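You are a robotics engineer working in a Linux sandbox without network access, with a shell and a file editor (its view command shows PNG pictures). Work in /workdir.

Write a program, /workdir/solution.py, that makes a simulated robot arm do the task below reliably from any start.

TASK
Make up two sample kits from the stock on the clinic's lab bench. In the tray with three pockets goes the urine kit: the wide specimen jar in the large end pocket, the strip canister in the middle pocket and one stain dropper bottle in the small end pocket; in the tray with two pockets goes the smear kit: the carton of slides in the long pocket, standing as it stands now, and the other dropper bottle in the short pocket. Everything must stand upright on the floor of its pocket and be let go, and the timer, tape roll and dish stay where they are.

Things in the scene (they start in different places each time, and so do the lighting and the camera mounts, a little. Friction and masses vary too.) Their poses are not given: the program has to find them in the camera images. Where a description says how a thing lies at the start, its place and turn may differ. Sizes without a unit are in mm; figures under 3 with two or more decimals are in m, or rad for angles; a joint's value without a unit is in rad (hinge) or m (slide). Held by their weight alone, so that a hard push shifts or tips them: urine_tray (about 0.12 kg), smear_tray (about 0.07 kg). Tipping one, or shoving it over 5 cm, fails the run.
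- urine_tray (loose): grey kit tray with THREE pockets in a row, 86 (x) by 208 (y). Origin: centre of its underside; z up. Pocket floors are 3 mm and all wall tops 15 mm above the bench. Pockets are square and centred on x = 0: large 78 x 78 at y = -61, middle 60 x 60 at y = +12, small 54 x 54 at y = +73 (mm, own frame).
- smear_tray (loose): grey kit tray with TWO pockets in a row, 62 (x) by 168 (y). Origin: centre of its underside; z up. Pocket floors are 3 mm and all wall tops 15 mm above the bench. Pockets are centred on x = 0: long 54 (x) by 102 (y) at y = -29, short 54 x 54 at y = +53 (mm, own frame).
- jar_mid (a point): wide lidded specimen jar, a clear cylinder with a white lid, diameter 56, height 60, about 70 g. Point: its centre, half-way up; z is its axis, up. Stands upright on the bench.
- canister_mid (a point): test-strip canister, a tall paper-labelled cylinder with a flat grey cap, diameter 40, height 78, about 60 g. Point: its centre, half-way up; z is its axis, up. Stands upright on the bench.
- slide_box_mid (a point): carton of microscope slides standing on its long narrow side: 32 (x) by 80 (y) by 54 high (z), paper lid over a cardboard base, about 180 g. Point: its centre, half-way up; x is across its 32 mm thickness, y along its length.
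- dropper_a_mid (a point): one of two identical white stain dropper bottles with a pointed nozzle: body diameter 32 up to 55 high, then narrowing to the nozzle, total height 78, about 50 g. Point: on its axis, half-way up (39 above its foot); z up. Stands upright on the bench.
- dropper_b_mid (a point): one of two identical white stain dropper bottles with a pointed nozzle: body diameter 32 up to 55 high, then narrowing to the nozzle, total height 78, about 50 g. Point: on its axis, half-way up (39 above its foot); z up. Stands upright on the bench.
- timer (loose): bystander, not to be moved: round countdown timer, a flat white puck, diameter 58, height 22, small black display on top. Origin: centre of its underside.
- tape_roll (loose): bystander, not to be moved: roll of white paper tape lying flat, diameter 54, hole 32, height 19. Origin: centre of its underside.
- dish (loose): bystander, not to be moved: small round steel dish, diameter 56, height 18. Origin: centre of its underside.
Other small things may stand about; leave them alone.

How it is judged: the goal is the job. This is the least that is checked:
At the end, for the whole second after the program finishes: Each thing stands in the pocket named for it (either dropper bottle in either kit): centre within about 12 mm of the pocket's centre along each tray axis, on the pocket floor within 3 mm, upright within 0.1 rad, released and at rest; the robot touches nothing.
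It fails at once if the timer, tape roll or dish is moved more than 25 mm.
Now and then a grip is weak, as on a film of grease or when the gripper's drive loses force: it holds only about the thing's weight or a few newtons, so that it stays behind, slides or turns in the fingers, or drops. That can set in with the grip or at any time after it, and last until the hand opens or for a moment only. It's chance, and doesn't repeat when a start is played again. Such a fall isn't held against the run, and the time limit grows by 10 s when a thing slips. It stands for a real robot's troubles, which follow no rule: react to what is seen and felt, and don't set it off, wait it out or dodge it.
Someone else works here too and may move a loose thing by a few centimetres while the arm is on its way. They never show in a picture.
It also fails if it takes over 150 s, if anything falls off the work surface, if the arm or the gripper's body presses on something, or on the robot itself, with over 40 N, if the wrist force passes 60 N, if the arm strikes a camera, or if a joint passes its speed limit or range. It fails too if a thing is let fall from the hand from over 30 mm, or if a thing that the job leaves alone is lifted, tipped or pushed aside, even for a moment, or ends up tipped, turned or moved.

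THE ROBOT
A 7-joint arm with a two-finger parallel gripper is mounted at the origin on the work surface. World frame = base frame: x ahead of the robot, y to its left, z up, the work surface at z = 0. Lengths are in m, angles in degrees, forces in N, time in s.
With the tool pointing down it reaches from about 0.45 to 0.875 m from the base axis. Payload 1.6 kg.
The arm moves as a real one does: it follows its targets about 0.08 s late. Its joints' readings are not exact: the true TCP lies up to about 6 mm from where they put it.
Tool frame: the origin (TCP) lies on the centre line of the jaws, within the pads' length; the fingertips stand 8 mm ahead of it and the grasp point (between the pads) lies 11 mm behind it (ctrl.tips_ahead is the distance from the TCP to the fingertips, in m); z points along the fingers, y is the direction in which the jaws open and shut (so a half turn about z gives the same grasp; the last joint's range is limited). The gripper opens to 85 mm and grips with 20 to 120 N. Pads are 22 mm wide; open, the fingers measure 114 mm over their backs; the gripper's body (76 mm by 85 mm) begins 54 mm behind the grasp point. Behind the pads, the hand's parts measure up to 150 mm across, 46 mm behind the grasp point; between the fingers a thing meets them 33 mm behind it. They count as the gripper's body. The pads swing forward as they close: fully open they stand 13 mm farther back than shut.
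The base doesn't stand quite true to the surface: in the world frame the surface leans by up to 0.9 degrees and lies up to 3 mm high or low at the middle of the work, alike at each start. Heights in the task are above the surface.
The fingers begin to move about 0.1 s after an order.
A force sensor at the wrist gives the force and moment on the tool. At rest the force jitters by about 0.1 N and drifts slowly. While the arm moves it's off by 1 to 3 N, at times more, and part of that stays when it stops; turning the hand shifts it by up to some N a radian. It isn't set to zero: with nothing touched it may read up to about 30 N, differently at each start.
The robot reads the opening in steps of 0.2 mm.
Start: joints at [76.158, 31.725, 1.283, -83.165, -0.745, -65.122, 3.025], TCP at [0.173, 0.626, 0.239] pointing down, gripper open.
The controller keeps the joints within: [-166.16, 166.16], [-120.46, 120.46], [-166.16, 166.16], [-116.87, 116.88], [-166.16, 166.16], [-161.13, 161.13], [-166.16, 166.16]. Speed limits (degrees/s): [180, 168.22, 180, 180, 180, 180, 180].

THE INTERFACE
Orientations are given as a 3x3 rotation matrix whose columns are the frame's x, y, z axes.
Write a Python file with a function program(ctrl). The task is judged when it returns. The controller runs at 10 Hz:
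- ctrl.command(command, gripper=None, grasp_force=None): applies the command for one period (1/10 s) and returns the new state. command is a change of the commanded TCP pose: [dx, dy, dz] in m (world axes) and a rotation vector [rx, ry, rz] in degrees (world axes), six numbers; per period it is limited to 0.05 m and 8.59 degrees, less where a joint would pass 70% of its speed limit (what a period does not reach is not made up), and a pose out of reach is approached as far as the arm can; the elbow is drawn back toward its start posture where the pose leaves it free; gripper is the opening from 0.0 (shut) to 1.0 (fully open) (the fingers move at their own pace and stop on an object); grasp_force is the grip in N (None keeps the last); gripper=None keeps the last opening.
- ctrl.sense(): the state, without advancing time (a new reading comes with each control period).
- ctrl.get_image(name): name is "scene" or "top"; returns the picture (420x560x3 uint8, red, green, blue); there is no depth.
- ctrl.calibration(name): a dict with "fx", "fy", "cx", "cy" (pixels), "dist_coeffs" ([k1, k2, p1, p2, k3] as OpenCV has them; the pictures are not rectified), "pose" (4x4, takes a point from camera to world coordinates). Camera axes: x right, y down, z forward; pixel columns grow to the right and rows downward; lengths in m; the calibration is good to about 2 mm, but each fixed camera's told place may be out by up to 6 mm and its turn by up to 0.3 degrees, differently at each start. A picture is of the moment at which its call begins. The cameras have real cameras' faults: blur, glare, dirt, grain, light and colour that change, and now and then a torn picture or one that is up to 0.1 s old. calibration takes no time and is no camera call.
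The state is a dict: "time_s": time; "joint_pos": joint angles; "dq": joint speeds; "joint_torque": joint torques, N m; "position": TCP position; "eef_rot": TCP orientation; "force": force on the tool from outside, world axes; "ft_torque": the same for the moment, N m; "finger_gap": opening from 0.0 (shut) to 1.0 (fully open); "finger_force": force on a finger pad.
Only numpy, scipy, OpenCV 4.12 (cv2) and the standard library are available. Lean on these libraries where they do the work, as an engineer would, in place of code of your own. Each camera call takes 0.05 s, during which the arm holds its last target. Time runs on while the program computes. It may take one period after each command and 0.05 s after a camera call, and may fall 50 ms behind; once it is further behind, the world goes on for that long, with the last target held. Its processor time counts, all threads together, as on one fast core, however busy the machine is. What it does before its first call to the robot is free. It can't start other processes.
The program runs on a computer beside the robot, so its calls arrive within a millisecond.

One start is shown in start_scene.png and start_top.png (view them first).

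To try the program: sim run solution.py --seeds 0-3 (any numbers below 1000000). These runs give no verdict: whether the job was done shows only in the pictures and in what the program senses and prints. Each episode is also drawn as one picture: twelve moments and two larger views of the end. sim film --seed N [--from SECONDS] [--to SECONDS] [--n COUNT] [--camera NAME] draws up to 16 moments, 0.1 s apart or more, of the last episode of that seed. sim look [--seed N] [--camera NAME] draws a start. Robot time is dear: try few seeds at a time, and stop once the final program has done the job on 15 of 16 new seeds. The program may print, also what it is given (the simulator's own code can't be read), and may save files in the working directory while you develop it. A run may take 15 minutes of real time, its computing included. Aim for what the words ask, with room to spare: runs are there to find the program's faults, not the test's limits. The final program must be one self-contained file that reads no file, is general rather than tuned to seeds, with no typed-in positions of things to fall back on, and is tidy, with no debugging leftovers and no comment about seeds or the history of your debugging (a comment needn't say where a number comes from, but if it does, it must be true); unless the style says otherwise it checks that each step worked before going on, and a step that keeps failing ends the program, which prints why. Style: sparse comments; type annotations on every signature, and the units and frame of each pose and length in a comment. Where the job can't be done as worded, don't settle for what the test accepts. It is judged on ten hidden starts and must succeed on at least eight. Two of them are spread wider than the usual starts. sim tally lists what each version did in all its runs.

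View /workdir/start_scene.png

View /workdir/start_top.png

```bash
cd /workdir; ls -la; sim --help; nproc; python3 -c "import cv2,scipy,numpy;print(cv2.__version__,scipy.__version__,numpy.__version__)"
```

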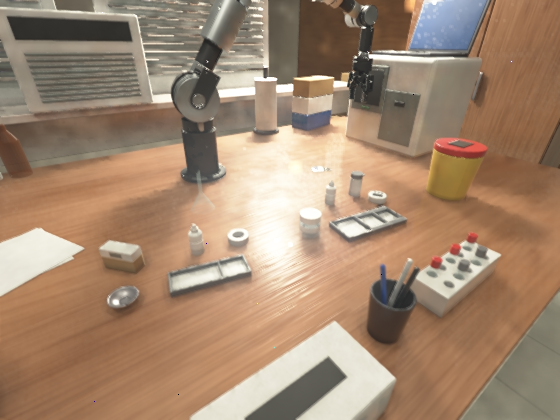

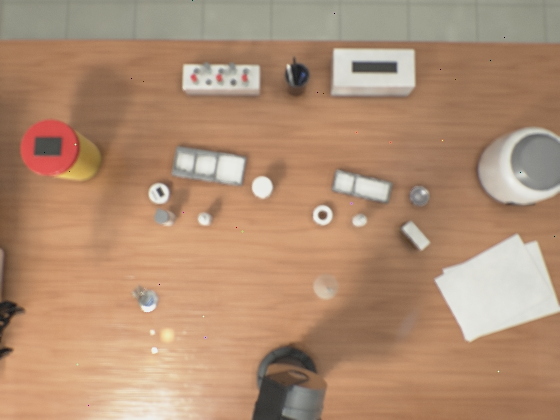

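```text
total 552
drwxr-xr-x  3 agent agent   4096 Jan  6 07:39 .
drwxr-xr-x 23 root  root    4096 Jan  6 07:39 ..
drwxr-xr-x  2 agent agent   4096 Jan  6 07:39 pics
-rw-r--r--  1 agent agent 274652 Jan  1  1970 start_scene.png
-rw-r--r--  1 agent agent 272354 Jan  1  1970 start_top.png
usage: sim [-h] {run,look,film,tally} ...

positional arguments:
  {run,look,film,tally}

options:
  -h, --help            show this help message and exit
4
4.12.0 1.16.1 2.3.5
```

```bash
cd /workdir; for c in run look film tally; do sim $c --help; done; ls pics
cat > grab.py <<'E'
import numpy as np, pickle, os, time
def program(ctrl):
    d={'cal':{n:ctrl.calibration(n) for n in('top','scene')},'s':ctrl.sense(),'top':[],'scene':[]}
    for i in range(6):
        for n in('top','scene'): d[n].append(ctrl.get_image(n))
    os.makedirs('data',exist_ok=True)
    k=len(os.listdir('data'))
    pickle.dump(d,open('data/%d_%d.pkl'%(time.time()*1000,os.getpid()),'wb'))
    print(d['cal'],d['s'],ctrl.tips_ahead,dir(ctrl))
E
time sim run grab.py --seeds 0-1; ls data pics
```

```text
usage: sim run [-h] [--seeds SEEDS] [--film] program

positional arguments:
  program

options:
  -h, --help     show this help message and exit
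  --seeds SEEDS
  --film
usage: sim look [-h] [--seed SEED] [--camera CAMERA]

options:
  -h, --help       show this help message and exit
  --seed SEED
  --camera CAMERA
usage: sim film [-h] [--seed SEED] [--from START] [--to STOP] [--n N]
                [--camera CAMERA]

options:
  -h, --help       show this help message and exit
  --seed SEED
  --from START
  --to STOP
  --n N
  --camera CAMERA
usage: sim tally [-h] [program]

positional arguments:
  program

options:
  -h, --help  show this help message and exit
seed 0: ran (1.9 s)
  peaks (forces smoothed over 0.04 s; joint_speed as a share of its limit): {'wrist_N': 0.02, 'joint_speed': 0.0}
  printed:
    {'top': {'fx': 403.42750000000007, 'fy': 403.2991666666667, 'cx': 281.775, 'cy': 209.22583333333333, 'dist_coeffs': array([ 7.630e-03, -4.988e-02, -9.000e-05, -4.700e-04,  3.309e-02]), 'pose': array([[-7.34770472e-03, -9.96038432e-01,  8.86197161e-02,
             3.91248711e-01],
           [-9.99969304e-01,  7.55988830e-03,  2.05891111e-03,
            -1.99769950e-04],
           [-2.72070974e-03, -8.86018676e-02, -9.96063405e-01,
             1.19327074e+00],
           [ 0.00000000e+00,  0.00000000e+00,  0.00000000e+00,
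             1.00000000e+00]])}, 'scene': {'fx': 290.65555555555557, 'fy': 290.65555555555557, 'cx': 279.5, 'cy': 209.5, 'dist_coeffs': array([ 0.001 , -0.0002,  0.    ,  0.    ,  0.    ]), 'pose': array([[ 0.58414893,  0.42763981, -0.68985087,  1.02188404],
           [ 0.81164582, -0.30668644,  0.49716646, -0.37434047],
           [ 0.00104026, -0.85033383, -0.52624262,  0.46406903],
           [ 0.        ,  0.        ,  0.        ,  1.        ]])}} {'time_s': 0.0, 'joint_pos': array([ 76.15754758,  31.72478971,   1.2896971 , -83.22326903,
            -0.74027885, -65.1237022 ,   3.02753163]), 'dq': array([-0.05786166, -0.02194399, -0.05226427,  0.01210379,  0.00833525,
            0.05117381,  0.01571566]), 'joint_torque': array([-6.71154435e-01, -4.59413146e+01, -1.83298491e+00,  1.25986225e+01,
           -5.52787138e-01, -1.92030718e-02,  8.33673315e-03]), 'position': array([0.17304257, 0.62603511, 0.23887767]), 'eef_rot': array([[ 2.66407948e-01,  9.63860300e-01, -3.55623444e-04],
           [ 9.63859725e-01, -2.66408178e-01, -1.05475097e-03],
           [-1.11137358e-03, -6.17770741e-05, -9.99999381e-01]]), 'force': array([  8.67755512,  16.86649149, -28.26337969]), 'ft_torque': array([ 0.43485742, -0.53038445, -0.18426939]), 'finger_force': 0.0, 'finger_gap': 0.9988875878220139} 0.008 ['Unreachable', '__class__', '__delattr__', '__dict__', '__dir__', '__doc__', '__eq__', '__format__', '__ge__', '__getattribute__', '__getstate__', '__gt__', '__hash__', '__init__', '__init_subclass__', '__le__', '__lt__', '__module__', '__ne__', '__new__', '__reduce__', '__reduce_ex__', '__repr__', '__setattr__', '__sizeof__', '__str__', '__subclasshook__', '__weakref__', 'calibration', 'command', 'get_image', 'sense', 'tips_ahead']
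seed 1: ran (1.9 s)
  peaks (forces smoothed over 0.04 s; joint_speed as a share of its limit): {'wrist_N': 0.02, 'joint_speed': 0.0}
  printed:
    {'top': {'fx': 403.42750000000007, 'fy': 403.2991666666667, 'cx': 281.775, 'cy': 209.22583333333333, 'dist_coeffs': array([ 7.630e-03, -4.988e-02, -9.000e-05, -4.700e-04,  3.309e-02]), 'pose': array([[-0.0201395 , -0.99497369,  0.09809056,  0.37396922],
           [-0.99976879,  0.02078108,  0.00552333,  0.01027078],
           [-0.007534  , -0.09795665, -0.99516216,  1.21456686],
           [ 0.        ,  0.        ,  0.        ,  1.        ]])}, 'scene': {'fx': 290.65555555555557, 'fy': 290.65555555555557, 'cx': 279.5, 'cy': 209.5, 'dist_coeffs': array([ 0.001 , -0.0002,  0.    ,  0.    ,  0.    ]), 'pose': array([[ 0.60870197,  0.38678201, -0.69273486,  1.02426628],
           [ 0.79337654, -0.29017013,  0.53512144, -0.3955691 ],
           [ 0.00596438, -0.87532907, -0.4834909 ,  0.42556409],
           [ 0.        ,  0.        ,  0.        ,  1.        ]])}} {'time_s': 0.0, 'joint_pos': array([ 76.15903314,  31.72615116,   1.28762535, -83.22474775,
            -0.7398592 , -65.11977281,   3.02459531]), 'dq': array([-0.04964117, -0.00106687,  0.05498809,  0.06073585,  0.01539178,
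            0.00850302,  0.03182111]), 'joint_torque': array([-6.69941788e-01, -4.59322914e+01, -1.82864710e+00,  1.26093637e+01,
           -5.44749344e-01, -1.57375130e-02,  8.19545338e-03]), 'position': array([0.17304516, 0.6260391 , 0.23885407]), 'eef_rot': array([[ 2.66365912e-01,  9.63871924e-01, -3.40267489e-04],
           [ 9.63871365e-01, -2.66366124e-01, -1.03913775e-03],
           [-1.09223144e-03, -5.11832138e-05, -9.99999402e-01]]), 'force': array([  2.56370326, -15.94511272,  -7.28447367]), 'ft_torque': array([-0.1828492 ,  0.04534843, -0.17448646]), 'finger_force': 0.0, 'finger_gap': 0.9988875878220139} 0.008 ['Unreachable', '__class__', '__delattr__', '__dict__', '__dir__', '__doc__', '__eq__', '__format__', '__ge__', '__getattribute__', '__getstate__', '__gt__', '__hash__', '__init__', '__init_subclass__', '__le__', '__lt__', '__module__', '__ne__', '__new__', '__reduce__', '__reduce_ex__', '__repr__', '__setattr__', '__sizeof__', '__str__', '__subclasshook__', '__weakref__', 'calibration', 'command', 'get_image', 'sense', 'tips_ahead']
2 run
data:
1799221167567_882.pkl
1799221167662_883.pkl

pics:

real	0m5.750s
user	0m0.019s
sys	0m0.008s
```

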